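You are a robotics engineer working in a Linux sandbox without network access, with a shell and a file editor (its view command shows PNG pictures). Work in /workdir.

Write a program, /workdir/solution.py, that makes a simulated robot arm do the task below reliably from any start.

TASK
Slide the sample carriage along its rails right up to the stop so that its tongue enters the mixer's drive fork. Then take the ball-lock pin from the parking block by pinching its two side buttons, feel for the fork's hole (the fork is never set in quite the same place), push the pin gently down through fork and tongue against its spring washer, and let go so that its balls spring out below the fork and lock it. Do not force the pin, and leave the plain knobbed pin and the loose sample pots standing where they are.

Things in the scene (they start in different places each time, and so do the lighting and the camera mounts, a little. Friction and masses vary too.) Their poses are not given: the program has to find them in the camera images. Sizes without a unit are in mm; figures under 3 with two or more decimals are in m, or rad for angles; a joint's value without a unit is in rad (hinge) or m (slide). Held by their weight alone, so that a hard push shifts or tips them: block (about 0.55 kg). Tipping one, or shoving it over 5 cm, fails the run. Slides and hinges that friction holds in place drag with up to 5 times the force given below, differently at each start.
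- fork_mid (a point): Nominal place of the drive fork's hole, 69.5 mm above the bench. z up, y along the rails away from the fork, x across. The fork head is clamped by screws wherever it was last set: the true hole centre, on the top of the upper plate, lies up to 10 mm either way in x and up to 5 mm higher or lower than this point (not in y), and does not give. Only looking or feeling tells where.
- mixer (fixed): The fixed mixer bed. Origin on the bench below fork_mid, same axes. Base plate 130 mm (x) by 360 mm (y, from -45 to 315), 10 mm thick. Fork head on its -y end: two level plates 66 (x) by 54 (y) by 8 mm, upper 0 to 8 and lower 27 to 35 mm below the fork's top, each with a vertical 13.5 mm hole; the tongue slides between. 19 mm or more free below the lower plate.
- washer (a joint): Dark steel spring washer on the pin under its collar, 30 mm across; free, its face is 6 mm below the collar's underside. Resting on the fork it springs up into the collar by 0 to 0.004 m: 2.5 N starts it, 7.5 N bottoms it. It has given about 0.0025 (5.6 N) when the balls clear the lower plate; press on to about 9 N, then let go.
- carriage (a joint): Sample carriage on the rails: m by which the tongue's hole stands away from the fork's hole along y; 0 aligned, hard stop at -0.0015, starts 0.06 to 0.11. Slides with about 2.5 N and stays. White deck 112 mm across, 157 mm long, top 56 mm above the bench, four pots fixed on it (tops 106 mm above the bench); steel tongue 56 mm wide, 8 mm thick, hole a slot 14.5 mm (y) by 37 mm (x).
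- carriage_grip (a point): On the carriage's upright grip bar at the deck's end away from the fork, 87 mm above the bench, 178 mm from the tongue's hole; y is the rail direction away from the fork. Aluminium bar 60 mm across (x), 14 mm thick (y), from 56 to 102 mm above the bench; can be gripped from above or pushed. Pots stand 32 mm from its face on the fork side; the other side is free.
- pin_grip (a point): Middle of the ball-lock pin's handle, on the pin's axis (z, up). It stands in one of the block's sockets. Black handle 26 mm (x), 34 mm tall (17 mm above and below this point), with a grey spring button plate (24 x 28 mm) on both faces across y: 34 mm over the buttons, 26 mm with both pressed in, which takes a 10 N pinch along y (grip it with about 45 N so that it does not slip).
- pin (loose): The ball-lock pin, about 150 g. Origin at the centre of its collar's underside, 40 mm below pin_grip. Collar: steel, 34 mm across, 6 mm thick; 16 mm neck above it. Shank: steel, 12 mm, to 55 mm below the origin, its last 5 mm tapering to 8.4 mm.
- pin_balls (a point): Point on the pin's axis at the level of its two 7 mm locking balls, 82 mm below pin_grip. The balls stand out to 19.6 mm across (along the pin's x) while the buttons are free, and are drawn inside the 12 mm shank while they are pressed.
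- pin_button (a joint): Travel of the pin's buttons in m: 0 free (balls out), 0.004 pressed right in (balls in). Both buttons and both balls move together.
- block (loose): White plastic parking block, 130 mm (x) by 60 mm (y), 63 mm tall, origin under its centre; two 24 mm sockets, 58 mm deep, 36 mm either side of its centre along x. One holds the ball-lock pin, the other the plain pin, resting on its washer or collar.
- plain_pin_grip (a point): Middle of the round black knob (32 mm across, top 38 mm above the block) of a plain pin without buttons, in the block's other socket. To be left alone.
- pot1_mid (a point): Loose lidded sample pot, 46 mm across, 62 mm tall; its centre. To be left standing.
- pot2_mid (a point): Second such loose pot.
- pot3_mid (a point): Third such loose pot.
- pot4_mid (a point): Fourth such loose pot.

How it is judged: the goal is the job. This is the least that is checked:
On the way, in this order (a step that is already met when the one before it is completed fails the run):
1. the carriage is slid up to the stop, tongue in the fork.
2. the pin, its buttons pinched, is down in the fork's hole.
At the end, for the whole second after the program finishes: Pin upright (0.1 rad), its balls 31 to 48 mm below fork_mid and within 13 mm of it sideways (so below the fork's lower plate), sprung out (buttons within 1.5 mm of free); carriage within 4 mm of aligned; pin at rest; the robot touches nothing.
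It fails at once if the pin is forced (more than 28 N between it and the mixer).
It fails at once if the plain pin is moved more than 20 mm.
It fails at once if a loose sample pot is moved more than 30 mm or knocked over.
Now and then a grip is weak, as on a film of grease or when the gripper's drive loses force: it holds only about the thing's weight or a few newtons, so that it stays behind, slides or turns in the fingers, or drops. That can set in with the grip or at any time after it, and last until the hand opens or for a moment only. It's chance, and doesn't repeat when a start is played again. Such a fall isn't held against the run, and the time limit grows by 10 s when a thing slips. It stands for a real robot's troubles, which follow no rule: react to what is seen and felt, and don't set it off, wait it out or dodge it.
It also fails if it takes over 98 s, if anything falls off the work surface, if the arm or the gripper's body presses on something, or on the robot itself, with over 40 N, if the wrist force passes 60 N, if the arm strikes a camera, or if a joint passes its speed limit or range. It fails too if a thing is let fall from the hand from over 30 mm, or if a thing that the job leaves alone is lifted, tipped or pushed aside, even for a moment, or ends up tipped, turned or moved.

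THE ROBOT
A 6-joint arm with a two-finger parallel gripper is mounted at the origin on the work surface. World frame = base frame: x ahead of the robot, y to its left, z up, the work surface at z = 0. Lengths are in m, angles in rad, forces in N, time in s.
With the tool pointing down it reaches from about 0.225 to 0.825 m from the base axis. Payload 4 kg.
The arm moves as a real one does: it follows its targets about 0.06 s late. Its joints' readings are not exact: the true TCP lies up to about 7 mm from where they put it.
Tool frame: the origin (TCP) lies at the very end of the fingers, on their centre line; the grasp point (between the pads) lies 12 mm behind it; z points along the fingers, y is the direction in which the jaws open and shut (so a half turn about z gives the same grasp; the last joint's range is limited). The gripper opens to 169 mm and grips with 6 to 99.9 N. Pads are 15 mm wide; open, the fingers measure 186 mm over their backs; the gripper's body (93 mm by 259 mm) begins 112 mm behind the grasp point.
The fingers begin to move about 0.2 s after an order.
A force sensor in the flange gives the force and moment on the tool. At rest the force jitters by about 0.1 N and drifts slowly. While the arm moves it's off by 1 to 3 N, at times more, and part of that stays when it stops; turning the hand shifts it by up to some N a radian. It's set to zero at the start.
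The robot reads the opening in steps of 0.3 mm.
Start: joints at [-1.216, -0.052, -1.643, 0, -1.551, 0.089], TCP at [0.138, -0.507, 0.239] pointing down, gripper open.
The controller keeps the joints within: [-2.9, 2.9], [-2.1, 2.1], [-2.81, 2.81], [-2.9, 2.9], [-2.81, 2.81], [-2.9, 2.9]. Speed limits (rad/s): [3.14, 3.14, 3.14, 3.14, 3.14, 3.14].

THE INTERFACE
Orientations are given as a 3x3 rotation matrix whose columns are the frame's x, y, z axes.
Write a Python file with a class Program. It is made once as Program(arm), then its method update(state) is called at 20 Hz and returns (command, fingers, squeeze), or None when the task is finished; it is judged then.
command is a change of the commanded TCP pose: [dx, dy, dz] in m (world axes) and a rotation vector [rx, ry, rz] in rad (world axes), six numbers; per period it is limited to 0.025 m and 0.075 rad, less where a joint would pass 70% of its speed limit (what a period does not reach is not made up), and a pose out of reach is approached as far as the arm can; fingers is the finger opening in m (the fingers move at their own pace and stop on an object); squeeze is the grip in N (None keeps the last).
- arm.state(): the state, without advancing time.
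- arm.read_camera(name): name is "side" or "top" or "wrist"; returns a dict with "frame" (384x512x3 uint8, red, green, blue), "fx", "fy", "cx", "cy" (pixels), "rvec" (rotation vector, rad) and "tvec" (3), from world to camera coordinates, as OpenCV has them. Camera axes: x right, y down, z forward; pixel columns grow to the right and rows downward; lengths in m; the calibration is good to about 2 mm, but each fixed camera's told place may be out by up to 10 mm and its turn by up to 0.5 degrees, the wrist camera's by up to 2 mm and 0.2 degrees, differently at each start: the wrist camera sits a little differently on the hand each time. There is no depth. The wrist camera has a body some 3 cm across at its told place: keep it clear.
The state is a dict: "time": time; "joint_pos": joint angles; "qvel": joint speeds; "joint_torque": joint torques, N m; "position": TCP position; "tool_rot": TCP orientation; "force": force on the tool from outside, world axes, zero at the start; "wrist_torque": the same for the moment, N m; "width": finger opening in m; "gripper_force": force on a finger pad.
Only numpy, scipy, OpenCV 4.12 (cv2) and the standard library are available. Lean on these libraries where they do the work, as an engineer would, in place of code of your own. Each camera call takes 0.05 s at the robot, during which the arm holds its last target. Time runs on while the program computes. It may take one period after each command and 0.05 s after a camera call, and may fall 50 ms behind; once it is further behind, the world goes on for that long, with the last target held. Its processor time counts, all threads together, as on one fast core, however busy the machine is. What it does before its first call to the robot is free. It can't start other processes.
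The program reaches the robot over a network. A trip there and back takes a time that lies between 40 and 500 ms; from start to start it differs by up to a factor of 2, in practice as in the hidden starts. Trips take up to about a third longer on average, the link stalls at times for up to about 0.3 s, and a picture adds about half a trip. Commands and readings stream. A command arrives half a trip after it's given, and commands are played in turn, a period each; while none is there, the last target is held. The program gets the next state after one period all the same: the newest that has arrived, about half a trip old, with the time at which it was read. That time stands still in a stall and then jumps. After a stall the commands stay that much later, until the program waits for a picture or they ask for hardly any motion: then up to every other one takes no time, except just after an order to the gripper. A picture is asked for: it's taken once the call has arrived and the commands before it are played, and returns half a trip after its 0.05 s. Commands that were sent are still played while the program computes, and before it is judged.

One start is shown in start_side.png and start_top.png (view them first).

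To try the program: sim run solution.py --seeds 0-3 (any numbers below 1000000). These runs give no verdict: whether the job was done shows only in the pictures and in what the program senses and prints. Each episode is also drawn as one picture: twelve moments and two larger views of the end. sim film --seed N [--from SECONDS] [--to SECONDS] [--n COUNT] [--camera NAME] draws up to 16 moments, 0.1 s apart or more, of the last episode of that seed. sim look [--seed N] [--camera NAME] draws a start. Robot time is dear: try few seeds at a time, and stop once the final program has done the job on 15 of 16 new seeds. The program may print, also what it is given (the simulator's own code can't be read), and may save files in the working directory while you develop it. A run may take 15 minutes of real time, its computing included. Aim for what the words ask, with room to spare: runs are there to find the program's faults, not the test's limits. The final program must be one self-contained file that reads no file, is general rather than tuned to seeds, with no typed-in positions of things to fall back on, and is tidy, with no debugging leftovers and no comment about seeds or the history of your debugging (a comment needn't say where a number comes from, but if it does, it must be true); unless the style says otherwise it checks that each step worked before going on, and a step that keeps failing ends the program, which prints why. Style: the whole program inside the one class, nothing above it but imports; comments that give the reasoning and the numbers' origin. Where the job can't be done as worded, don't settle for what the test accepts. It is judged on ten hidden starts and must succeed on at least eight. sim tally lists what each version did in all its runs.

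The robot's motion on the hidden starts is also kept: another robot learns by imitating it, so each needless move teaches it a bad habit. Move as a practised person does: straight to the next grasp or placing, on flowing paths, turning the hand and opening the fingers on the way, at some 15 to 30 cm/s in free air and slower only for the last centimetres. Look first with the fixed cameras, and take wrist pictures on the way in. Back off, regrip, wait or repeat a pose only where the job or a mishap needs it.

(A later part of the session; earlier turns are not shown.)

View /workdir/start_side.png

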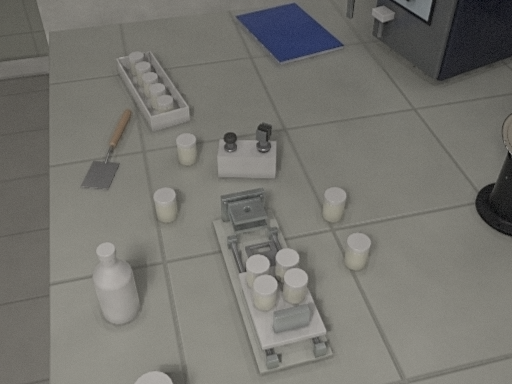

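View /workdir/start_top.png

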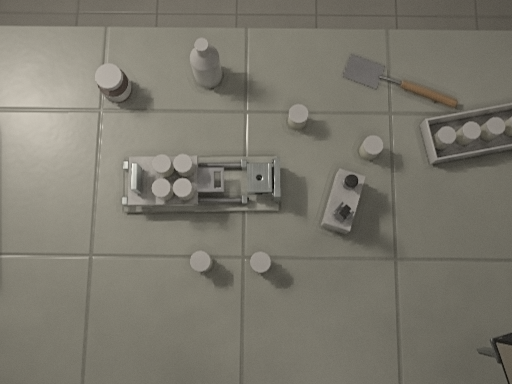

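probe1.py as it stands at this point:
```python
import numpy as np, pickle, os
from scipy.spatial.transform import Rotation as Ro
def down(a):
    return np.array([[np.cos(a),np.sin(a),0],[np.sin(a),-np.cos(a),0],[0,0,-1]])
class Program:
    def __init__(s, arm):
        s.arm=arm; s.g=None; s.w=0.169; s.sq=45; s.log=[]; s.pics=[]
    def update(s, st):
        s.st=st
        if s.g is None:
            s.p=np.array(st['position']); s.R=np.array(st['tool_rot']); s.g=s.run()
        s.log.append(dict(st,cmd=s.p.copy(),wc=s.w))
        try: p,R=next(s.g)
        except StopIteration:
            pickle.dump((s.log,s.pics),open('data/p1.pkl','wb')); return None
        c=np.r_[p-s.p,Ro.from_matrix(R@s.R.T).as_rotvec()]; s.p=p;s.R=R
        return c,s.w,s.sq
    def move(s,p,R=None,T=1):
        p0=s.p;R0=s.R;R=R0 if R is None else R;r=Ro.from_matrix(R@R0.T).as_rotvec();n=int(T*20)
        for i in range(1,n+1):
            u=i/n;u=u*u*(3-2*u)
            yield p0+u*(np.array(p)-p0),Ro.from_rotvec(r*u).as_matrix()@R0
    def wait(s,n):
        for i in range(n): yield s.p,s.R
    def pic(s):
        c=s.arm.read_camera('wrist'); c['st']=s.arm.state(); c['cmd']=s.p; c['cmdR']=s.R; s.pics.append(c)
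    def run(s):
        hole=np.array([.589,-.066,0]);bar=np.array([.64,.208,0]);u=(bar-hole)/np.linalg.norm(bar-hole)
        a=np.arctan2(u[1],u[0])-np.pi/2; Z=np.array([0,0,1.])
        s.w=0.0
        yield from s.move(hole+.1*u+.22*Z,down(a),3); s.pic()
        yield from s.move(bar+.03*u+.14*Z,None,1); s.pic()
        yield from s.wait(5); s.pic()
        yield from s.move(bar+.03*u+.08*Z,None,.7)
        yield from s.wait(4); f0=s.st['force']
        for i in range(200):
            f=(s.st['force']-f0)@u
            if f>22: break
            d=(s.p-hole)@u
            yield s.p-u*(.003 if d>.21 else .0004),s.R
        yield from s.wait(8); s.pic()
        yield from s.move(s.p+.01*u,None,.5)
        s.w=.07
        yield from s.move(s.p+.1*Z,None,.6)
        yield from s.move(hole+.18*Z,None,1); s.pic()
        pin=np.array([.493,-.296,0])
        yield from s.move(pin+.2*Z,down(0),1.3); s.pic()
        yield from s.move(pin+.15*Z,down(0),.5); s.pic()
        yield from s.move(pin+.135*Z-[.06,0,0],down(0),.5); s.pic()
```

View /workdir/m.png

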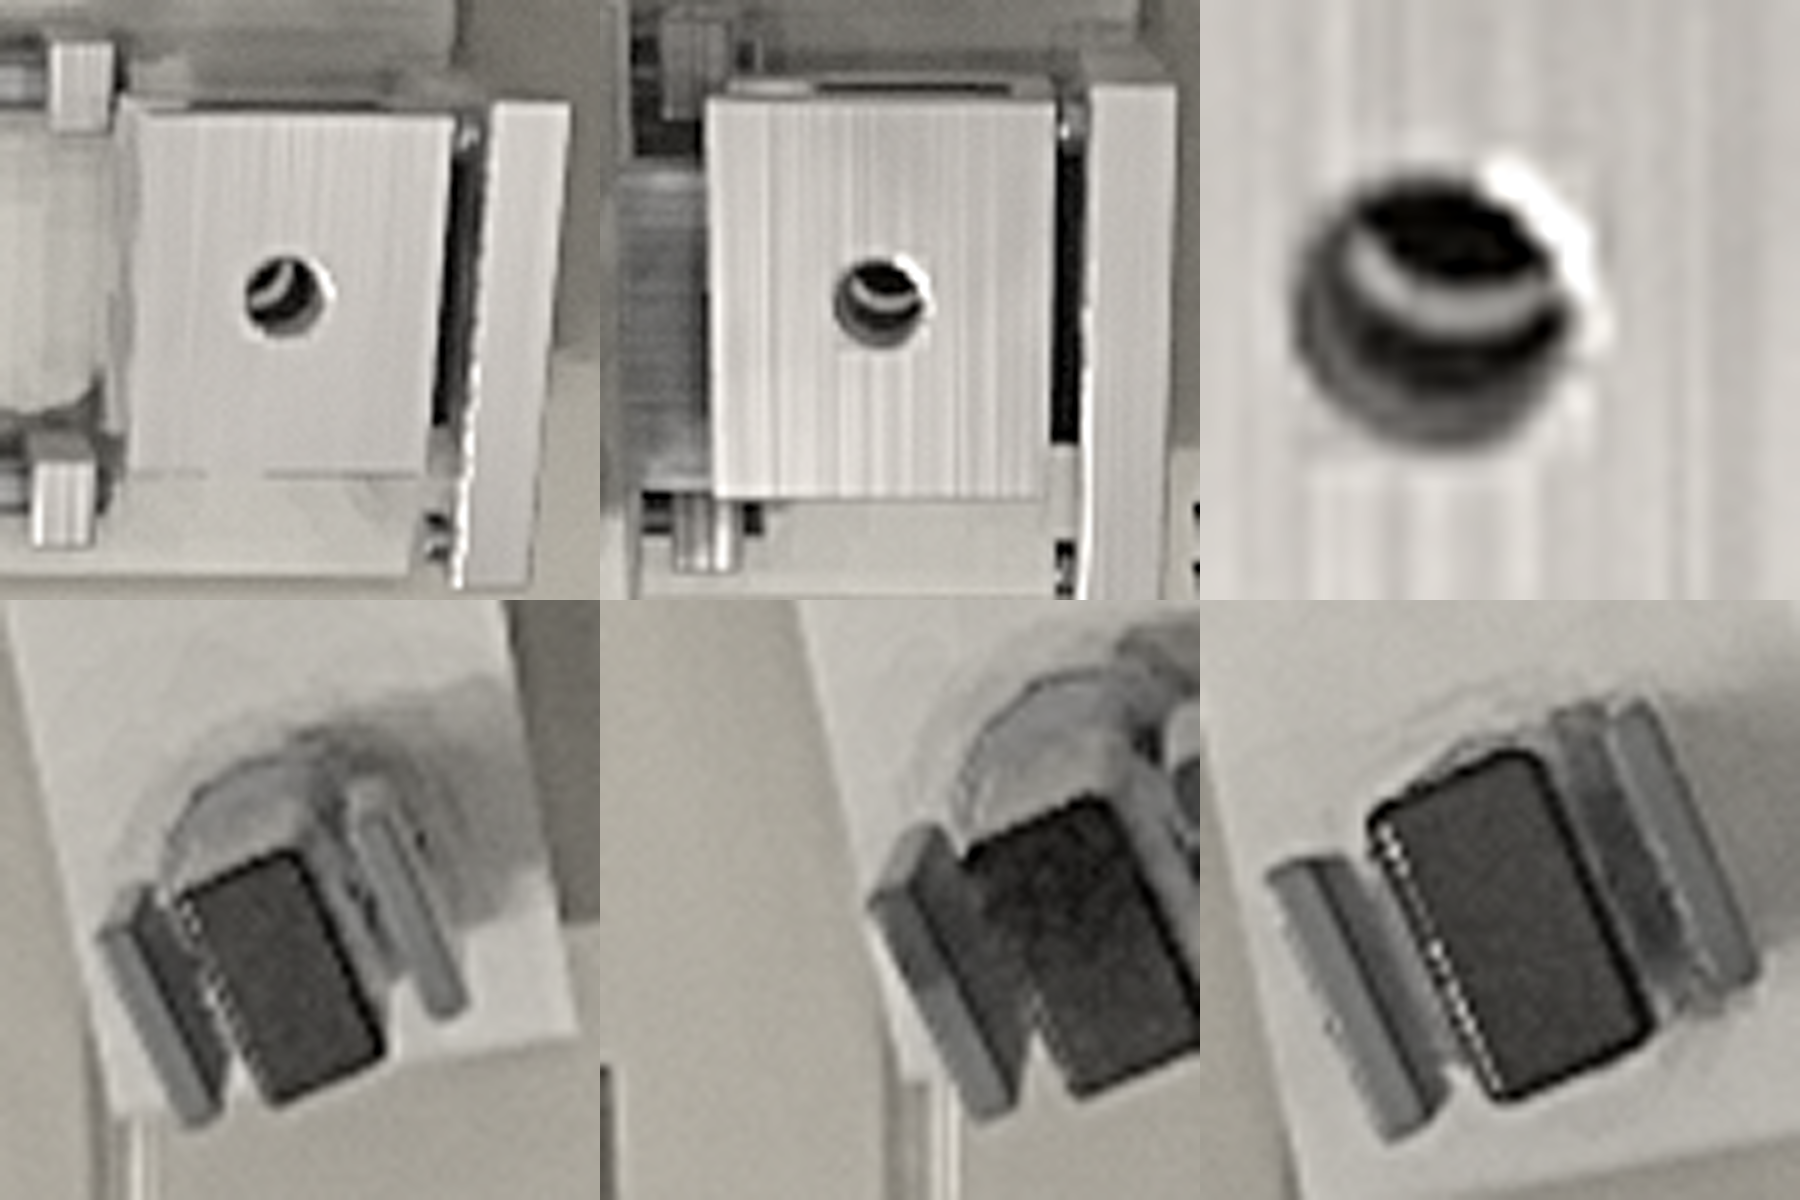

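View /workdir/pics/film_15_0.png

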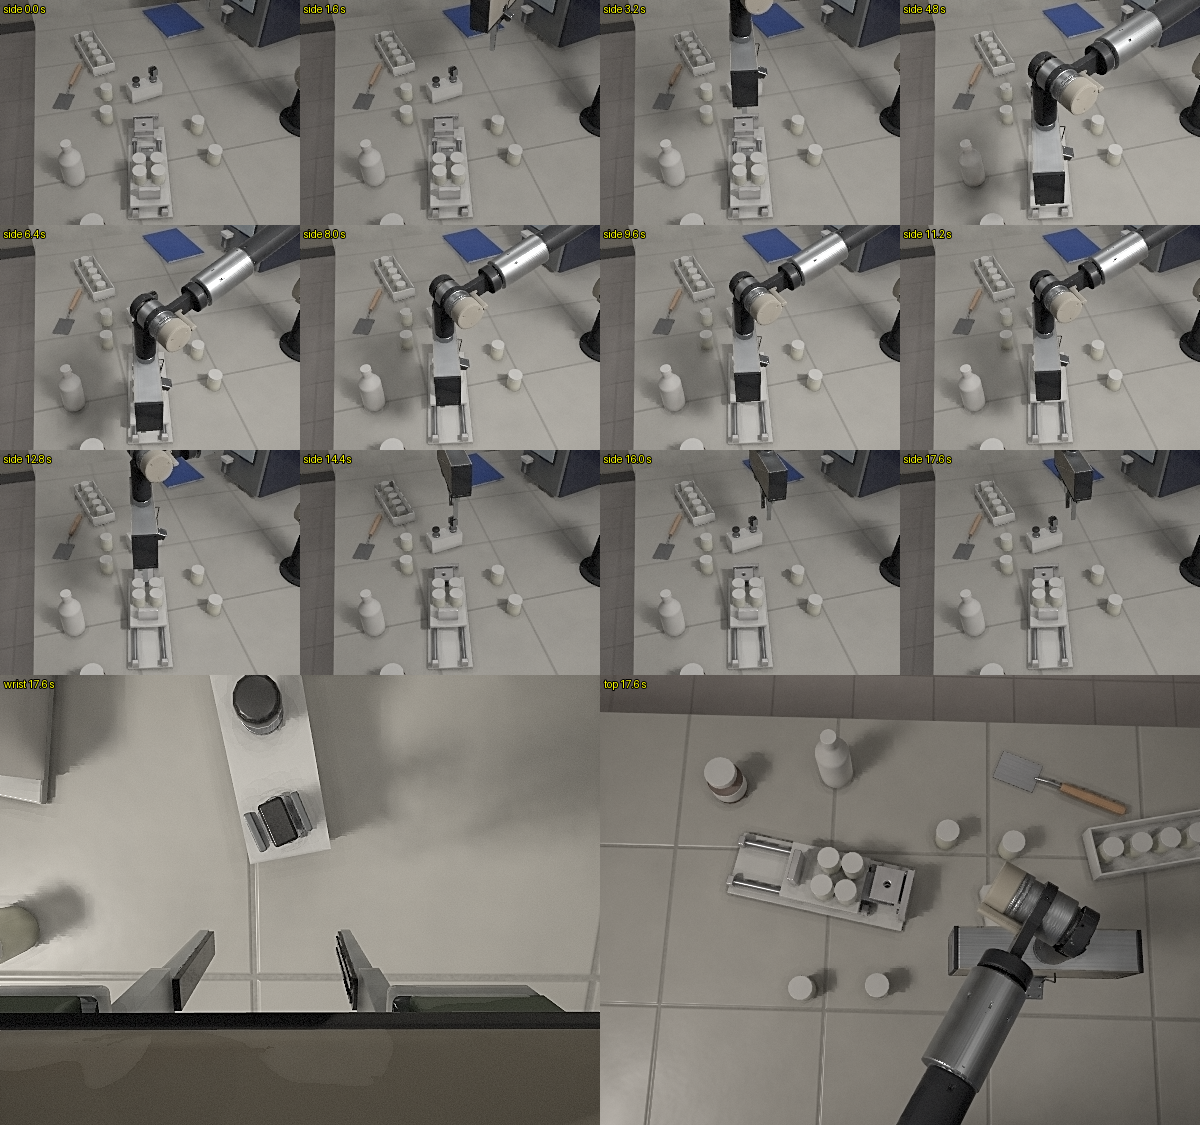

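```bash
cd /workdir; cat > meas.py <<'E'
import pickle,numpy as np,cv2
def rect(c,z,o,a,x0,x1,y0,y1,res,grid=10):
    R=cv2.Rodrigues(np.array(c['rvec'],float))[0];t=np.ravel(c['tvec'])
    K=np.array([[c['fx'],0,c['cx']],[0,c['fy'],c['cy']],[0,0,1]])
    A=np.array([[0,-res,x1],[-res,0,y1],[0,0,z*1000],[0,0,1000]])/1000
    T=np.eye(4);T[:2,:2]=[[np.cos(a),-np.sin(a)],[np.sin(a),np.cos(a)]];T[:2,3]=o
    im=cv2.warpPerspective(c['frame'][...,::-1].copy(),K@np.c_[R,t]@T@A,(int((y1-y0)/res),int((x1-x0)/res)),flags=cv2.INTER_CUBIC|cv2.WARP_INVERSE_MAP)
    for y in range(int(y0),int(y1),grid):
        u=int((y1-y)/res);cv2.line(im,(u,0),(u,10),(0,0,255));
        if y%(2*grid)==0:cv2.putText(im,str(y),(u-8,22),0,.4,(0,0,255))
        for x in range(int(x0),int(x1),grid): cv2.circle(im,(u,int((x1-x)/res)),1,(255,0,0) if x and y else (0,0,255),-1)
    return im
if __name__=='__main__':
    L,P=pickle.load(open('data/p1.pkl','rb'))
    o=(.589,-.066);a=np.arctan2(.274,.051)-np.pi/2
    cv2.imwrite('m.png',np.vstack([rect(P[0],.106,o,a,-70,70,-60,340,.25),rect(P[0],.056,o,a,-70,70,-60,340,.25),rect(P[4],.07,o,a,-70,70,-60,340,.25)]))
E
python3 meas.py
```

View /workdir/m.png

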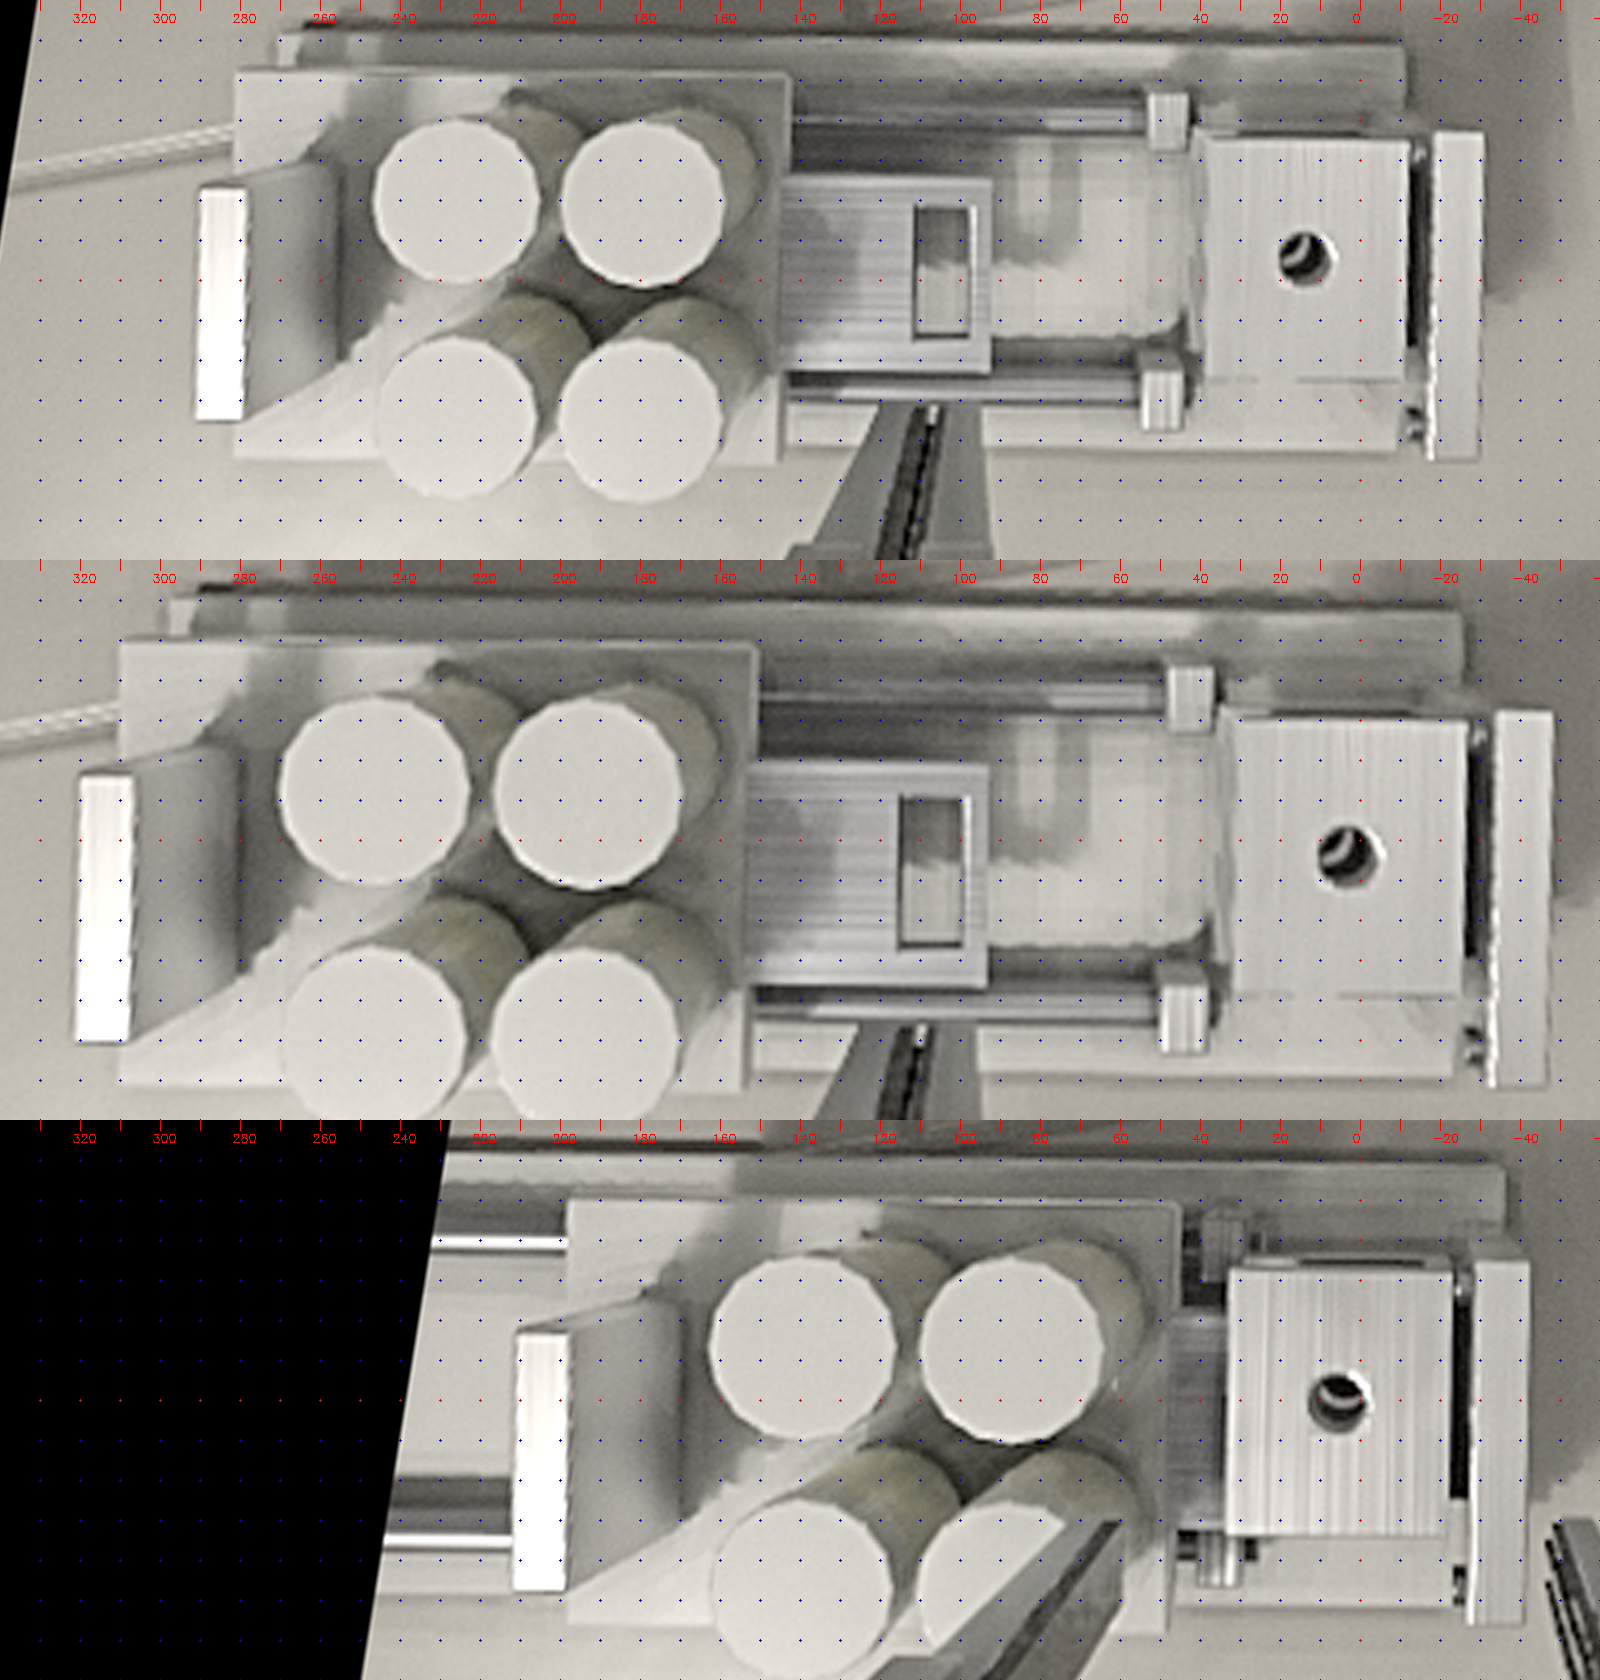

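```bash
cd /workdir; cat > vis.py <<'E'
import cv2, numpy as np
from scipy import ndimage, optimize
class V:
    @staticmethod
    def ring(x,y,z,r,sign,n=16):
        a=np.arange(n)*2*np.pi/n; c,s=np.cos(a),np.sin(a)
        return np.c_[(x+r*c)/1e3,(y+r*s)/1e3,np.full(n,z/1e3),c,s,np.full(n,sign)]
    @staticmethod
    def box(x,y,z,w,h,sign,step):
        rows=[]
        for s in (-1,1):
            rows+=[(x+s*w/2,y+t,z,s,0,sign) for t in np.linspace(-h/2,h/2,int(h/step)+2)[1:-1]]
            rows+=[(x+t,y+s*h/2,z,0,s,sign) for t in np.linspace(-w/2,w/2,int(w/step)+2)[1:-1]]
        return np.array(rows,float)*[1e-3,1e-3,1e-3,1,1,1]
    def view(s,c):
        K=np.array([[c['fx'],0,c['cx']],[0,c['fy'],c['cy']],[0,0,1]])
        R=cv2.Rodrigues(np.array(c['rvec'],float))[0];t=np.ravel(c['tvec'])
        g=cv2.cvtColor(c['frame'],cv2.COLOR_RGB2GRAY).astype(np.float32);g/=np.median(g[:280])
        return dict(P=K@np.c_[R,t],eye=-R.T@t,f=c['fx'],grey=g,blur={},frame=c['frame'])
    def score(s,v,o,poses,px):
        poses=np.atleast_2d(poses)
        if px not in v['blur']: v['blur'][px]=cv2.GaussianBlur(v['grey'],(0,0),0.6*px)
        c,sn=np.cos(poses[:,3]),np.sin(poses[:,3])
        T=np.zeros((len(poses),4,4));T[:,0,0]=T[:,1,1]=c;T[:,1,0]=sn;T[:,0,1]=-sn;T[:,2,2]=T[:,3,3]=1;T[:,:3,3]=poses[:,:3]
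        M=(v['P']@T).astype(np.float32)
        d=px*np.median(M[:,2,3])/v['f']
        n=np.c_[o[:,3:5]*d,np.zeros(len(o))]
        pts=np.c_[np.r_[o[:,:3]-n,o[:,:3]+n],np.ones(2*len(o))].astype(np.float32)
        q=(M.reshape(-1,4)@pts.T).reshape(len(poses),3,-1)
        I=cv2.remap(v['blur'][px],q[:,0]/q[:,2],q[:,1]/q[:,2],cv2.INTER_LINEAR,borderMode=cv2.BORDER_REPLICATE)
        e=I[:,:len(o)]-I[:,len(o):]
        e=np.where(o[:,5]==0,np.abs(e),e*o[:,5].astype(np.float32))
        return (e/np.sqrt(np.abs(e)+0.05)).mean(1)
    @staticmethod
    def grid(c,span,step):
        ax=[x+np.arange(-round(a/b),round(a/b)+1)*b for x,a,b in zip(c,span,(step[0],step[0],1,step[1]))]
        return np.stack(np.meshgrid(*ax,indexing='ij'),-1).reshape(-1,4)
    def fit(s,v,o,guess,reach,turn,free_z=False):
        mm=(v['P']@np.r_[guess[:3],1])[2]/v['f']
        size=np.linalg.norm(o[:,:2]-o[:,:2].mean(0),axis=1).max()
        g=s.grid(guess,(reach,reach,0,turn),(1.5*mm,2*mm/size))
        p=g[np.argmax(s.score(v,o,g,2))]
        A=np.diag([mm,mm,0,mm/size])
        if free_z: A[2,:3]=(v['eye']-p[:3])/v['f']/size*mm*v['f']/np.linalg.norm(v['eye']-p[:3])*np.linalg.norm(v['eye']-p[:3])
        A=A[np.abs(A).sum(1)>0]
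        r=optimize.minimize(lambda k:-s.score(v,o,p+k@A,1)[0],np.zeros(len(A)),method='Nelder-Mead',options=dict(initial_simplex=np.r_[np.zeros((1,len(A))),np.eye(len(A))*.8],xatol=.03,fatol=1e-4))
        return p+r.x@A,-r.fun
    def spots(s,v,o,n):
        xs,ys=np.arange(.225,.825,.005),np.arange(-.55,.55,.005)
        g=np.stack(np.meshgrid(xs,ys,[0],[0],indexing='ij'),-1).reshape(-1,4)
        m=s.score(v,o,g,2).reshape(len(xs),len(ys))
        pk=np.flatnonzero(m==ndimage.maximum_filter(m,5))
        return g[pk[np.argsort(-m.flat[pk])[:n]],:2]
    def around(s,v,o,spots,anchors):
        a=np.arange(0,2*np.pi,.07);c,sn=np.cos(a),np.sin(a)
        g=np.vstack([np.c_[x-c*ax+sn*ay,y-sn*ax-c*ay,0*a,a] for x,y in spots for ax,ay in anchors])
        sc=s.score(v,o,g,2)
        return g,sc
    def draw(s,v,items,k=3):
        im=cv2.resize(v['frame'][...,::-1],None,fx=k,fy=k,interpolation=cv2.INTER_CUBIC)
        for o,p in items:
            c,sn=np.cos(p[3]),np.sin(p[3])
            X=o[:,:3]@np.array([[c,sn,0],[-sn,c,0],[0,0,1]])+p[:3]
            q=np.c_[X,np.ones(len(X))]@v['P'].T;q=q[:,:2]/q[:,2:]
            for u in q: cv2.circle(im,tuple(np.round((u+.5)*k-.5).astype(int).tolist()),1,(0,0,255),-1)
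        return im
s=V()
LIDS=[(x,y) for x in(-27,27) for y in(-105,-59)]
CAR=np.vstack([s.ring(x,y,106,20.5,1) for x,y in LIDS]+[s.box(0,0,102,60,14,0,7),s.box(0,-54.5,56,112,157,0,18),s.box(0,-178,52,37,14.5,0,6)])
FORK=np.vstack([s.ring(0,0,0,7.2,-1,24),s.box(0,0,0,66,55,0,6)])
BLOCK=np.vstack([s.ring(-36,0,95,16,-1,24),s.box(0,0,63,130,60,1,10),s.ring(36,0,120,12,-1,12)])
HANDLE=np.vstack([s.box(0,0,0,25,15,-1,1.5)])
E
cat > t1.py <<'E'
from vis import *
import pickle,time
np.set_printoptions(precision=4,suppress=True,linewidth=200)
I=[]
for k in range(12):
    v=s.view(pickle.load(open(f'data/f_{k}.pkl','rb'))['top'])
    t=time.process_time()
    g,sc=s.around(v,CAR,s.spots(v,s.ring(0,0,106,20.5,1,12),16),np.array(LIDS)/1e3)
    b=g[sc.argmax()];far=np.linalg.norm(g[:,:2]-b[:2],axis=1)>.03
    car,q=s.fit(v,CAR,b,.008,.08)
    u=np.array([-np.sin(car[3]),np.cos(car[3]),0,0])
    gg=np.array([car-u*(.178+d)+np.array([u[1],-u[0],0,0])*x+[0,0,.0695,0] for d in np.arange(-.005,.12,.002) for x in np.arange(-.016,.017,.002)])
    fork,qf=s.fit(v,FORK,gg[s.score(v,FORK,gg,1).argmax()],.003,0)
    g2,sc2=s.around(v,BLOCK,s.spots(v,s.ring(0,0,95,16,-1,12),6),[(-.036,0)])
    b2=g2[sc2.argmax()];far2=np.abs(np.angle(np.exp(1j*(g2[:,3]-b2[3]))))>1
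    blk,qb=s.fit(v,BLOCK,b2,.006,.1)
    pin=blk+[.036*np.cos(blk[3]),.036*np.sin(blk[3]),.126,0]
    h,qh=s.fit(v,HANDLE,pin,.006,1.57)
    print(k,car,f'{q:.2f} {sc.max():.2f} {sc[far].max():.2f}',fork,f'{qf:.2f} s={(car-fork)@u-.178:.4f}',blk,f'{qb:.2f} {sc2.max():.2f} {sc2[far2].max():.2f}',(h-pin),f'{qh:.2f} t={time.process_time()-t:.2f}')
    im=s.draw(v,[(CAR,car),(FORK,fork),(BLOCK,blk),(HANDLE,h)],2)
    I.append(im[200:600,100:800])
cv2.imwrite('m.png',np.vstack([np.hstack(I[k*3:k*3+3]) for k in range(4)]))
E
OMP_NUM_THREADS=1 python3 t1.py
```

View /workdir/m.png

```text
0 [0.6369 0.2098 0.     6.0806] 0.49 0.49 0.46 [ 0.5891 -0.0655  0.0695  6.0806] 0.55 s=0.1013 [ 0.5328 -0.2931  0.      3.3611] 0.43 0.45 0.42 [ 0.0026  0.0044  0.     -1.472 ] 0.42 t=0.11
1 [0.5182 0.2638 0.     0.1823] 0.48 0.48 0.46 [0.5624 0.0152 0.0695 0.1712] 0.51 s=0.0744 [ 0.4941 -0.2788  0.      0.1473] 0.36 0.38 0.30 [ 0.0002 -0.0026  0.      0.5458] 0.32 t=0.07
2 [0.6065 0.207  0.     6.1174] 0.50 0.49 0.41 [ 0.5663 -0.0591  0.0695  6.1028] 0.53 s=0.0911 [ 0.4703 -0.3079  0.      0.0739] 0.31 0.33 0.28 [ 0.0007 -0.0057  0.      0.0721] 0.41 t=0.07
3 [0.538  0.17   0.     0.0362] 0.45 0.45 0.45 [ 0.5448 -0.0727  0.0695  0.0398] 0.58 s=0.0648 [ 0.4764 -0.2857  0.      0.003 ] 0.36 0.45 0.44 [ 0.0006 -0.0013  0.      0.7538] 0.47 t=0.07
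4 [0.635  0.2241 0.     6.1103] 0.44 0.45 0.40 [ 0.5876 -0.0369  0.0695  6.1088] 0.65 s=0.0873 [ 0.4694 -0.2649  0.      3.409 ] 0.43 0.48 0.39 [-0.0015 -0.0026  0.     -0.9365] 0.46 t=0.07
5 [0.6092 0.228  0.     6.1955] 0.50 0.50 0.44 [ 0.5845 -0.0104  0.0695  6.1834] 0.59 s=0.0616 [ 0.462  -0.3257  0.      0.0476] 0.39 0.43 0.30 [ 0.0048  0.0042  0.     -1.3102] 0.45 t=0.07
6 [0.5829 0.2296 0.     6.2409] 0.37 0.38 0.32 [ 0.5728 -0.0573  0.0695  6.225 ] 0.48 s=0.1090 [ 0.4924 -0.2844  0.      6.0216] 0.35 0.36 0.27 [ 0.0012 -0.0051  0.      0.98  ] 0.32 t=0.07
7 [0.6021 0.2487 0.     6.1861] 0.46 0.45 0.39 [ 0.5824 -0.0029  0.0695  6.1897] 0.74 s=0.0743 [ 0.5407 -0.2755  0.      6.1648] 0.37 0.43 0.32 [0.0006 0.0021 0.     0.0299] 0.45 t=0.07
8 [0.5273 0.2821 0.     0.1191] 0.45 0.46 0.41 [0.5569 0.0019 0.0695 0.1158] 0.70 s=0.1037 [ 0.4953 -0.3296  0.      2.9963] 0.45 0.47 0.38 [0.0046 0.0006 0.     1.7003] 0.48 t=0.08
9 [0.5703 0.216  0.     0.1139] 0.44 0.43 0.41 [ 0.6092 -0.0551  0.0695  0.0799] 0.48 s=0.0958 [ 0.5586 -0.3224  0.      3.1696] 0.32 0.35 0.31 [ 0.0009  0.0024  0.     -1.1945] 0.43 t=0.08
10 [0.6293 0.1937 0.     6.1504] 0.43 0.43 0.39 [ 0.5856 -0.0655  0.0695  6.157 ] 0.52 s=0.0846 [ 0.5388 -0.2964  0.      0.1666] 0.34 0.38 0.29 [-0.0029 -0.0016  0.     -1.2249] 0.40 t=0.08
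11 [0.5817 0.2005 0.     6.0933] 0.40 0.39 0.37 [ 0.5435 -0.0409  0.0695  6.0908] 0.56 s=0.0663 [ 0.4618 -0.262   0.      6.1857] 0.48 0.53 0.38 [ 0.0018  0.0019  0.     -0.3276] 0.52 t=0.07
```

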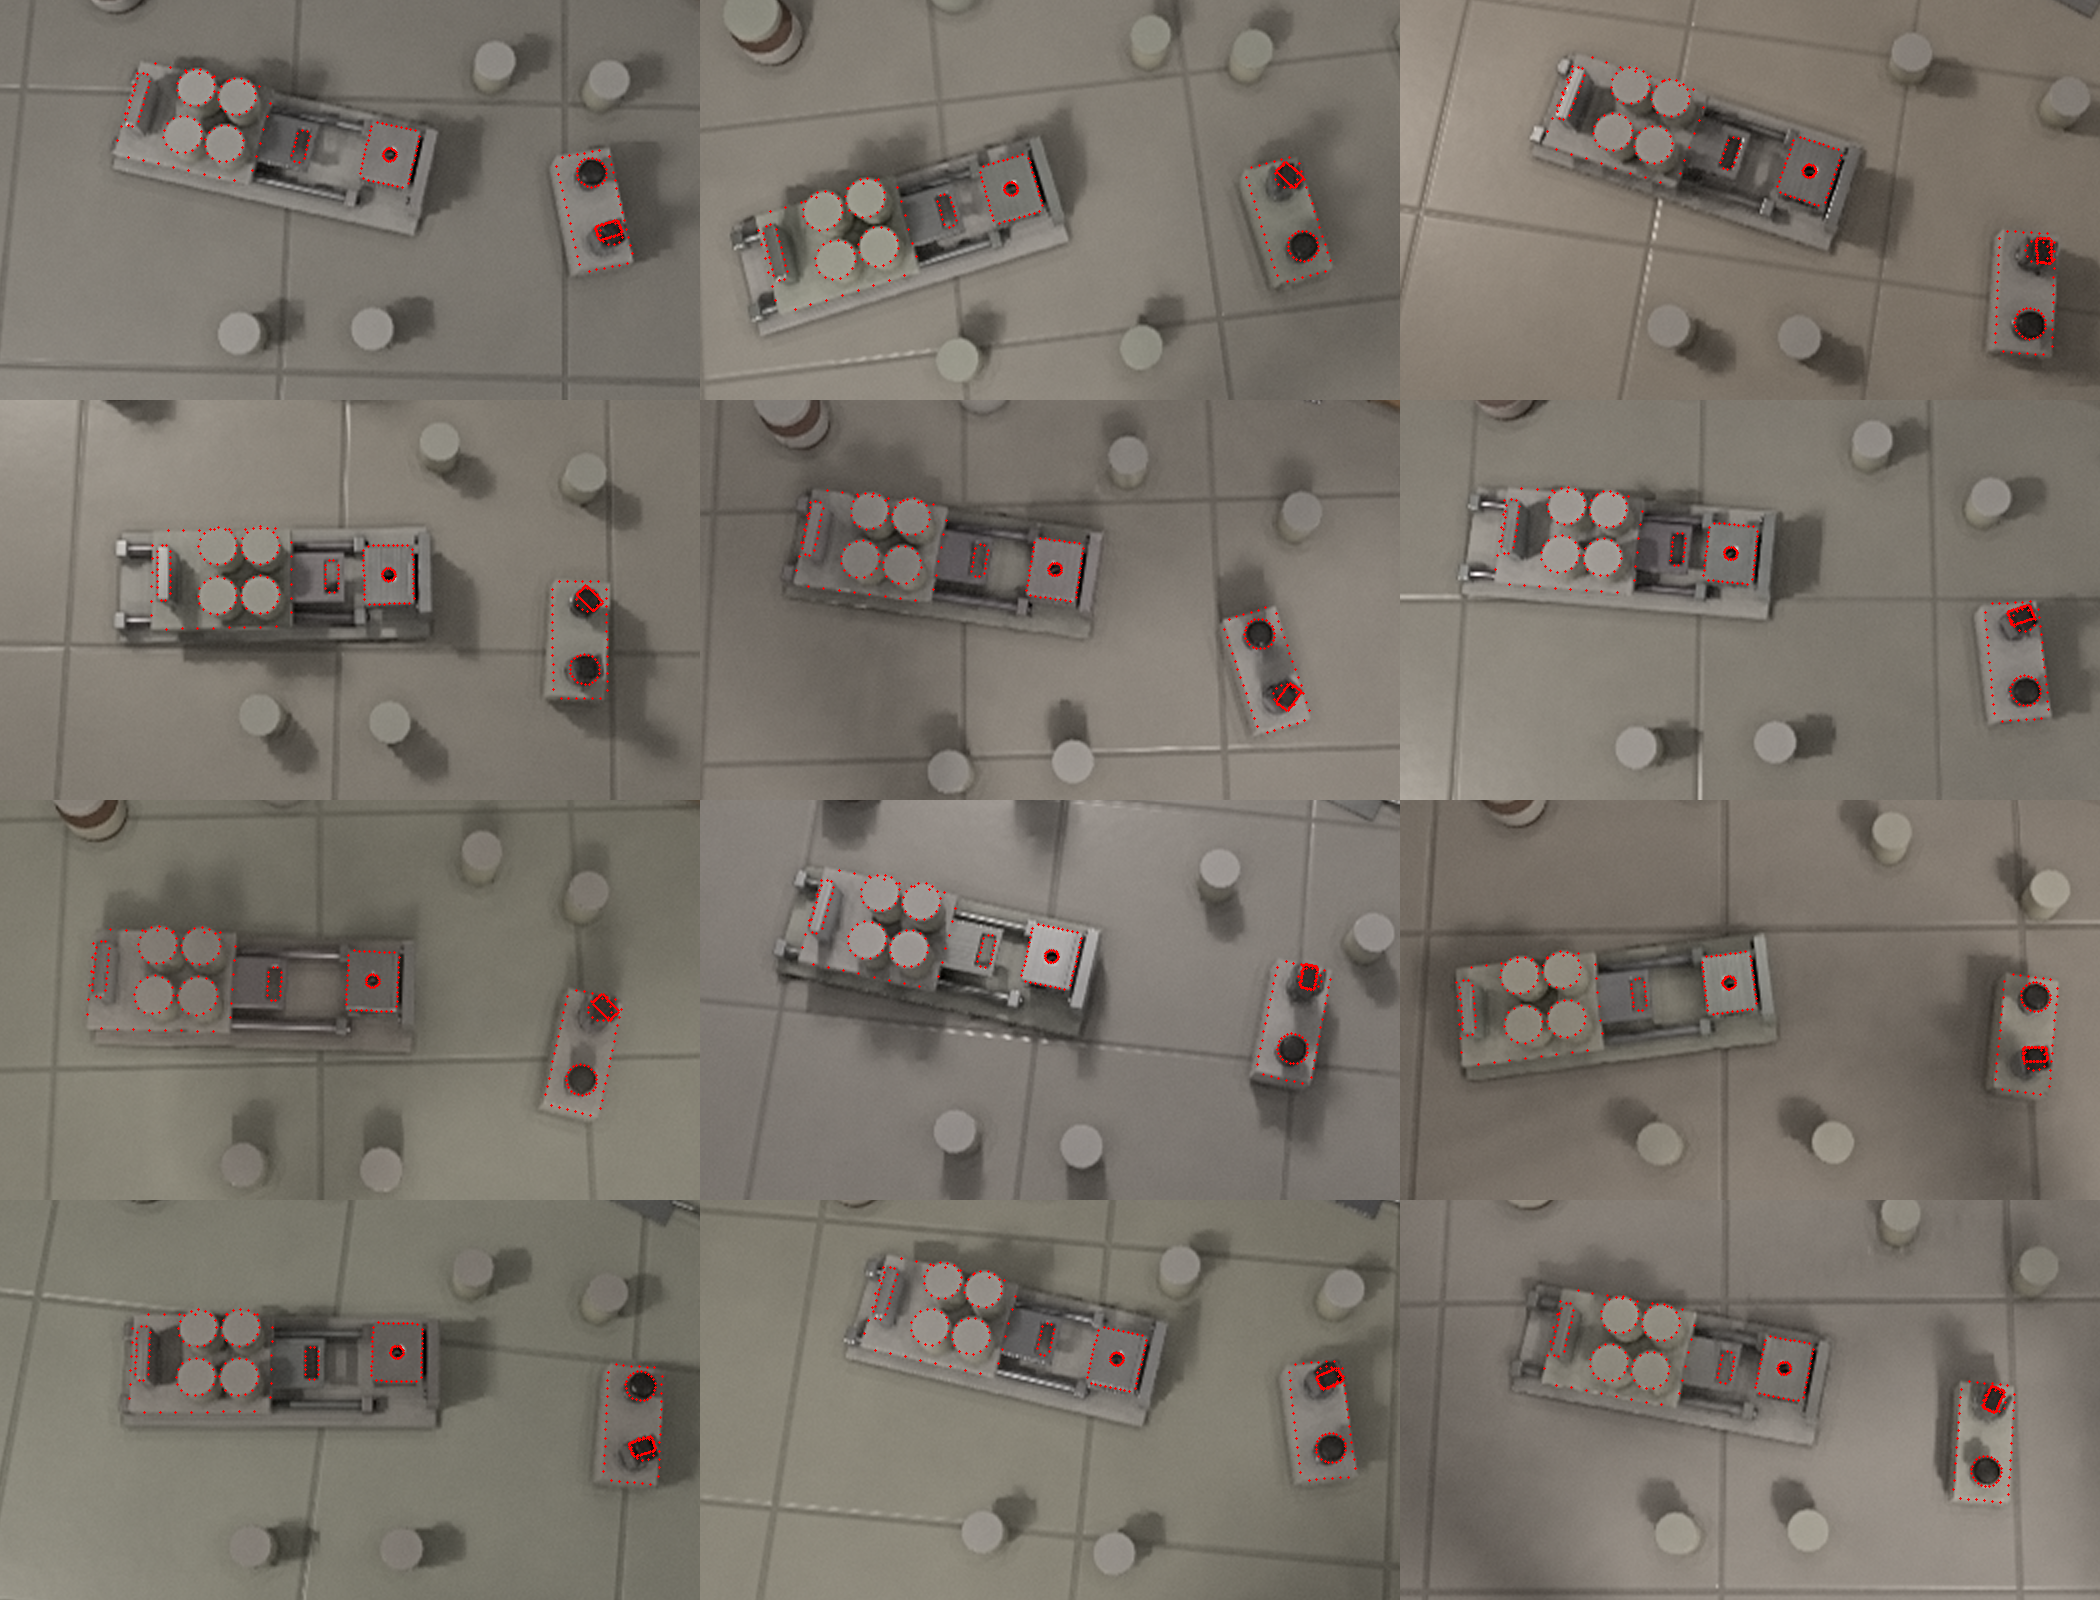

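```bash
cd /workdir; cat > t2.py <<'E'
from vis import *
import pickle,time
np.set_printoptions(precision=4,suppress=True,linewidth=200)
I=[]
def rivals(g,sc,n):
    out=[];sc=sc.copy()
    for i in range(n):
        b=g[sc.argmax()];out.append(b)
        sc[(np.linalg.norm(g[:,:2]-b[:2],axis=1)<.03)&(np.cos(g[:,3]-b[3])>.7)]=-9
    return out
for k in range(12):
    d=pickle.load(open(f'data/f_{k}.pkl','rb'));v=s.view(d['top']);w=s.view(d['side'])
    t=time.process_time()
    g,sc=s.around(v,CAR,s.spots(v,s.ring(0,0,106,20.5,1,12),16),np.array(LIDS)/1e3)
    o=[]
    for b in rivals(g,sc,4):
        car,q=s.fit(v,CAR,b,.008,.08)
        u=np.array([-np.sin(car[3]),np.cos(car[3]),0,0])
        gg=np.array([car-u*(.178+d)+np.array([u[1],-u[0],0,0])*x+[0,0,.0695,0] for d in np.arange(-.005,.12,.002) for x in np.arange(-.016,.017,.002)])
        fork,qf=s.fit(v,FORK,gg[s.score(v,FORK,gg,1).argmax()],.003,0)
        o.append(f'{q:.2f}+{qf:.2f}')
    g2,sc2=s.around(v,BLOCK,s.spots(v,s.ring(0,0,95,16,-1,12),6),[(-.036,0)])
    o.append('|');it=[]
    for b in rivals(g2,sc2,3):
        blk,qb=s.fit(v,BLOCK,b,.006,.1)
        b2,q2=s.fit(w,BLOCK,blk,.035,0.05);it.append((BLOCK,b2))
        o.append(f'{qb:.2f}+{q2:.2f} {np.round((b2-blk)[:2]*1e3)}')
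    print(k,*o,f't={time.process_time()-t:.2f}')
    I.append(s.draw(w,it[:1],4)[400:800,750:1250])
cv2.imwrite('m.png',np.vstack([np.hstack(I[k*4:k*4+4]) for k in range(3)]))
L,P=pickle.load(open('data/p1.pkl','rb'))
for i in (0,1,2):
    v=s.view(P[i]);print('car',s.fit(v,CAR,np.array([0.6369,0.2098,0,6.0806]),.025,.05),s.fit(v,CAR,np.array([0.6369,0.2098,0,6.0806]),.025,.05,True))
for i in (0,4):
    v=s.view(P[i]);print('fork',s.fit(v,FORK,np.array([ 0.5891,-0.0655,0.0695,6.0806]),.015,.0),s.fit(v,FORK,np.array([ 0.5891,-0.0655,0.0695,6.0806]),.015,.0,True))
for i in (5,6,7):
    v=s.view(P[i]);print('blk',s.fit(v,BLOCK,np.array([ 0.5328,-0.2931,0,3.3611]),.02,.1),s.fit(v,BLOCK,np.array([ 0.5328,-0.2931,0,3.3611]),.02,.1,True))
    print('h',s.fit(v,HANDLE,np.array([ 0.497,-0.297,0.126,0]),.012,1.57))
E
OMP_NUM_THREADS=1 python3 t2.py
```

View /workdir/m.png

```text
0 0.49+0.55 0.42+0.19 0.30+0.13 0.29+0.09 | 0.43+0.30 [-0. 14.] 0.34+0.18 [ 2. 36.] 0.26+0.19 [1. 7.] t=0.16
1 0.48+0.51 0.42+0.27 0.27+0.10 0.26+0.17 | 0.36+0.27 [  6. -14.] 0.25+0.18 [ -2. -24.] 0.26+0.19 [14. 22.] t=0.15
2 0.50+0.53 0.39+0.22 0.25+0.13 0.23+0.14 | 0.31+0.28 [ 7. 13.] 0.23+0.24 [11. 41.] 0.25+0.14 [ 22. -32.] t=0.15
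3 0.45+0.58 0.42+0.29 0.20+0.11 0.22+0.11 | 0.36+0.25 [ 8. 30.] 0.41+0.28 [0. 3.] 0.21+0.15 [-22.  29.] t=0.15
4 0.44+0.65 0.36+0.22 0.24+0.14 0.22+0.09 | 0.43+0.30 [10.  1.] 0.35+0.21 [20. 42.] 0.28+0.19 [8. 2.] t=0.15
5 0.50+0.59 0.41+0.27 0.21+0.11 0.19+0.10 | 0.39+0.31 [7. 2.] 0.24+0.10 [ 3. 15.] 0.24+0.24 [1. 9.] t=0.16
6 0.37+0.48 0.29+0.14 0.20+0.09 0.17+0.11 | 0.35+0.35 [-1.  7.] 0.25+0.25 [-2. 10.] 0.24+0.26 [ 1. 16.] t=0.16
7 0.46+0.74 0.36+0.25 0.26+0.16 0.26+0.23 | 0.37+0.32 [6. 4.] 0.32+0.26 [16. 28.] 0.25+0.18 [8. 5.] t=0.17
8 0.45+0.70 0.38+0.18 0.26+0.09 0.27+0.26 | 0.45+0.26 [ -7. -12.] 0.30+0.17 [ 6. 35.] 0.31+0.21 [-4. -4.] t=0.16
9 0.44+0.48 0.39+0.15 0.17+0.06 0.17+0.08 | 0.32+0.24 [ 0. 20.] 0.27+0.15 [ -9. -18.] 0.20+0.13 [ 12. -18.] t=0.16
10 0.43+0.52 0.36+0.19 0.23+0.11 0.23+0.09 | 0.34+0.22 [9. 9.] 0.26+0.17 [-6. -5.] 0.25+0.17 [19. 44.] t=0.15
11 0.40+0.56 0.35+0.21 0.26+0.15 0.23+0.12 | 0.48+0.34 [24. -6.] 0.38+0.18 [37. 36.] 0.32+0.20 [24.  3.] t=0.15
car (array([0.6346, 0.2153, 0.    , 6.0841]), np.float64(0.44606220722198486)) (array([0.6348, 0.2151, 0.001 , 6.0845]), np.float64(0.4500441551208496))
car (array([0.6324, 0.2149, 0.    , 6.0797]), np.float64(0.44553977251052856)) (array([0.6325, 0.2154, 0.0015, 6.0876]), np.float64(0.4597477912902832))
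car (array([0.6318, 0.2152, 0.    , 6.0905]), np.float64(0.4432969093322754)) (array([0.6318, 0.2155, 0.0014, 6.0931]), np.float64(0.45648038387298584))
fork (array([ 0.5886, -0.0601,  0.0695,  6.0867]), np.float64(0.6099326610565186)) (array([ 0.5884, -0.0601,  0.0692,  6.0883]), np.float64(0.6104873418807983))
fork (array([ 0.5893, -0.0603,  0.0695,  6.0893]), np.float64(0.6928378343582153)) (array([ 0.5898, -0.0605,  0.0721,  6.0856]), np.float64(0.6971710920333862))
blk (array([ 0.5357, -0.291 ,  0.    ,  3.3175]), np.float64(0.38550567626953125)) (array([ 0.5357, -0.2909,  0.    ,  3.3176]), np.float64(0.3857320249080658))
h (array([ 0.4994, -0.2977,  0.126 ,  0.3812]), np.float64(0.5724213123321533))
blk (array([ 0.5356, -0.2909,  0.    ,  3.3123]), np.float64(0.35516443848609924)) (array([ 0.5364, -0.291 ,  0.0021,  3.3143]), np.float64(0.35097289085388184))
h (array([ 0.4989, -0.2974,  0.126 ,  0.4183]), np.float64(0.5653133988380432))
blk (array([ 0.5368, -0.2917,  0.    ,  3.3265]), np.float64(0.3224416673183441)) (array([ 0.5367, -0.2917,  0.0009,  3.3245]), np.float64(0.32356128096580505))
h (array([ 0.4988, -0.2977,  0.126 ,  0.4089]), np.float64(0.6083477735519409))
```

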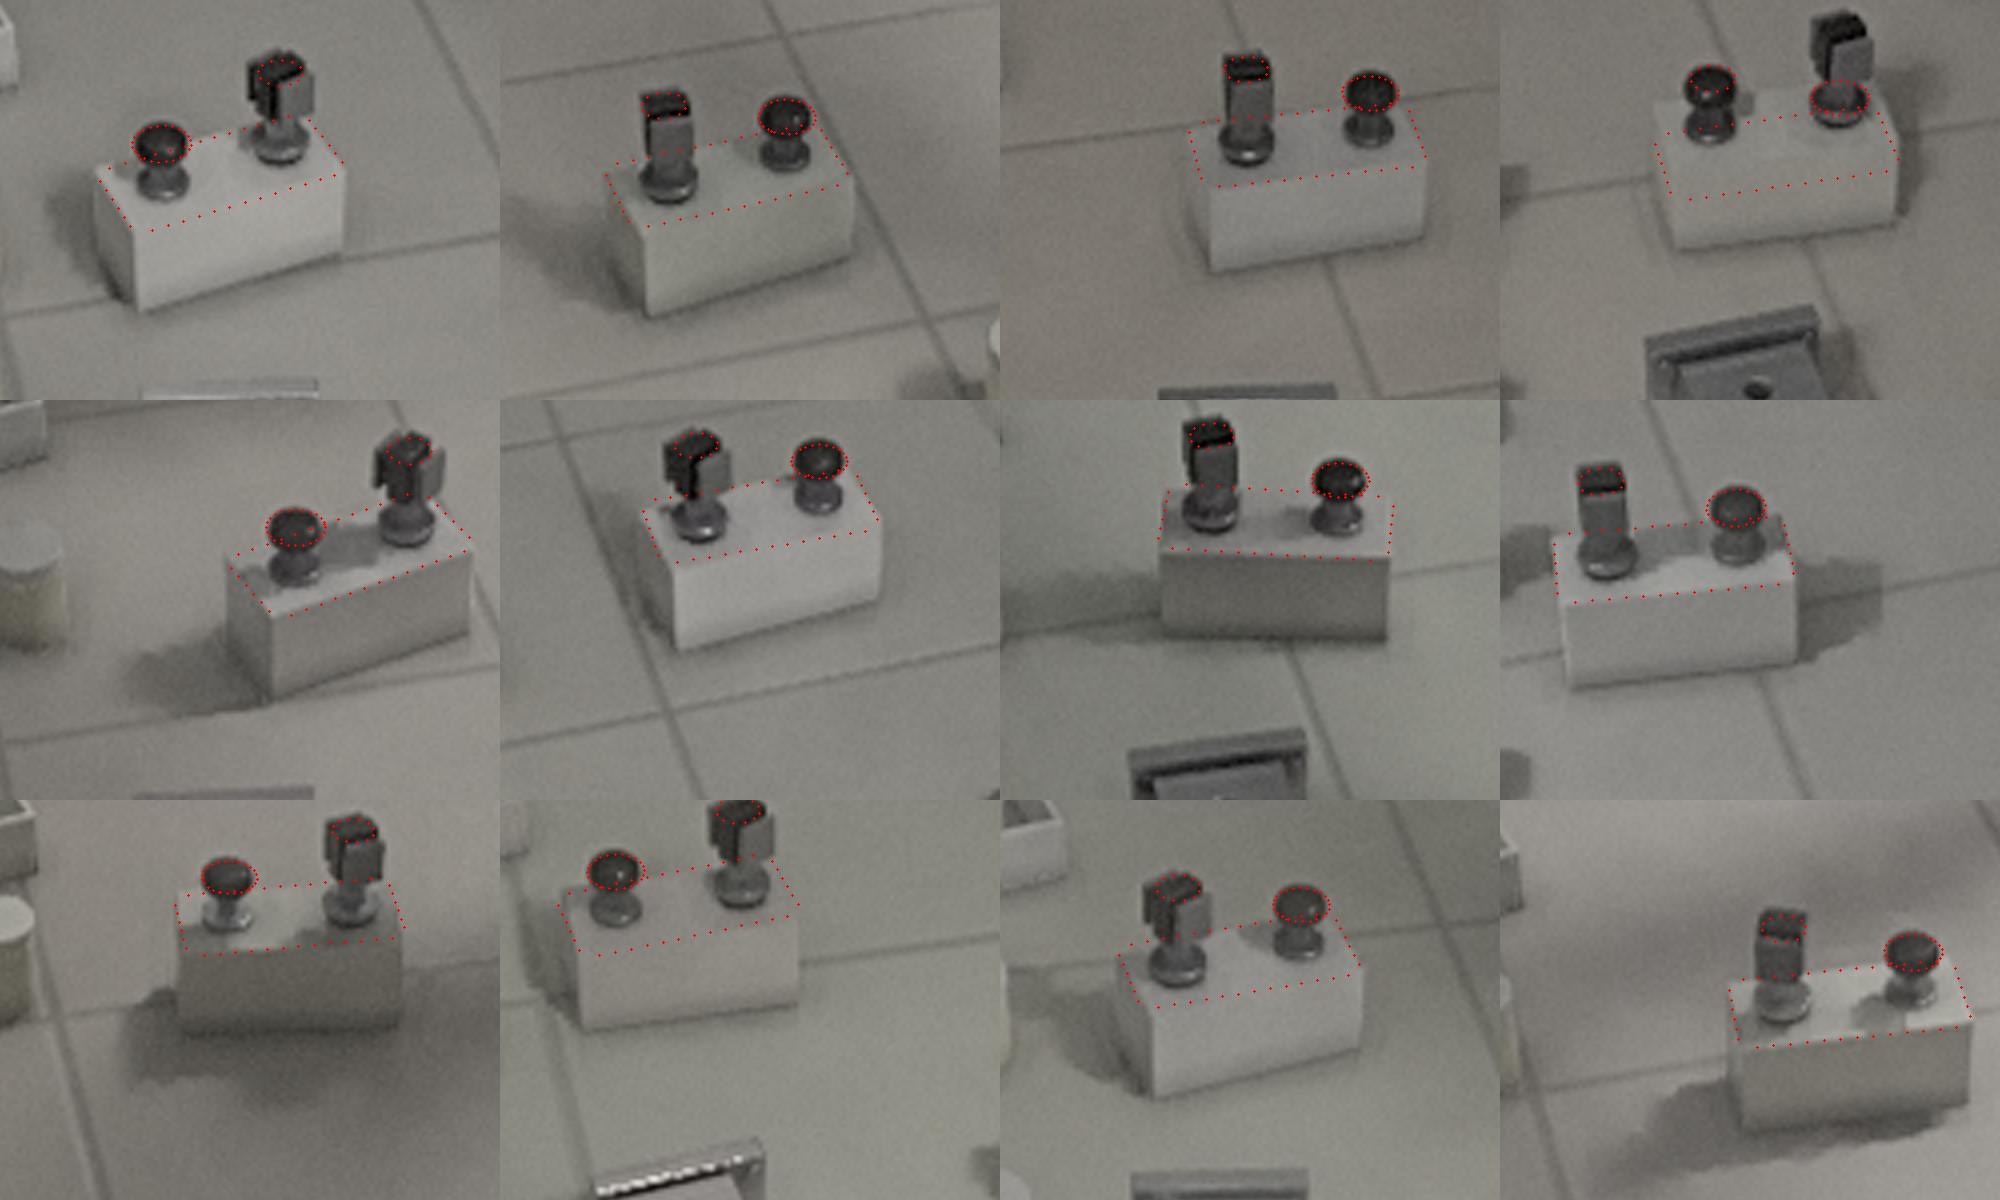

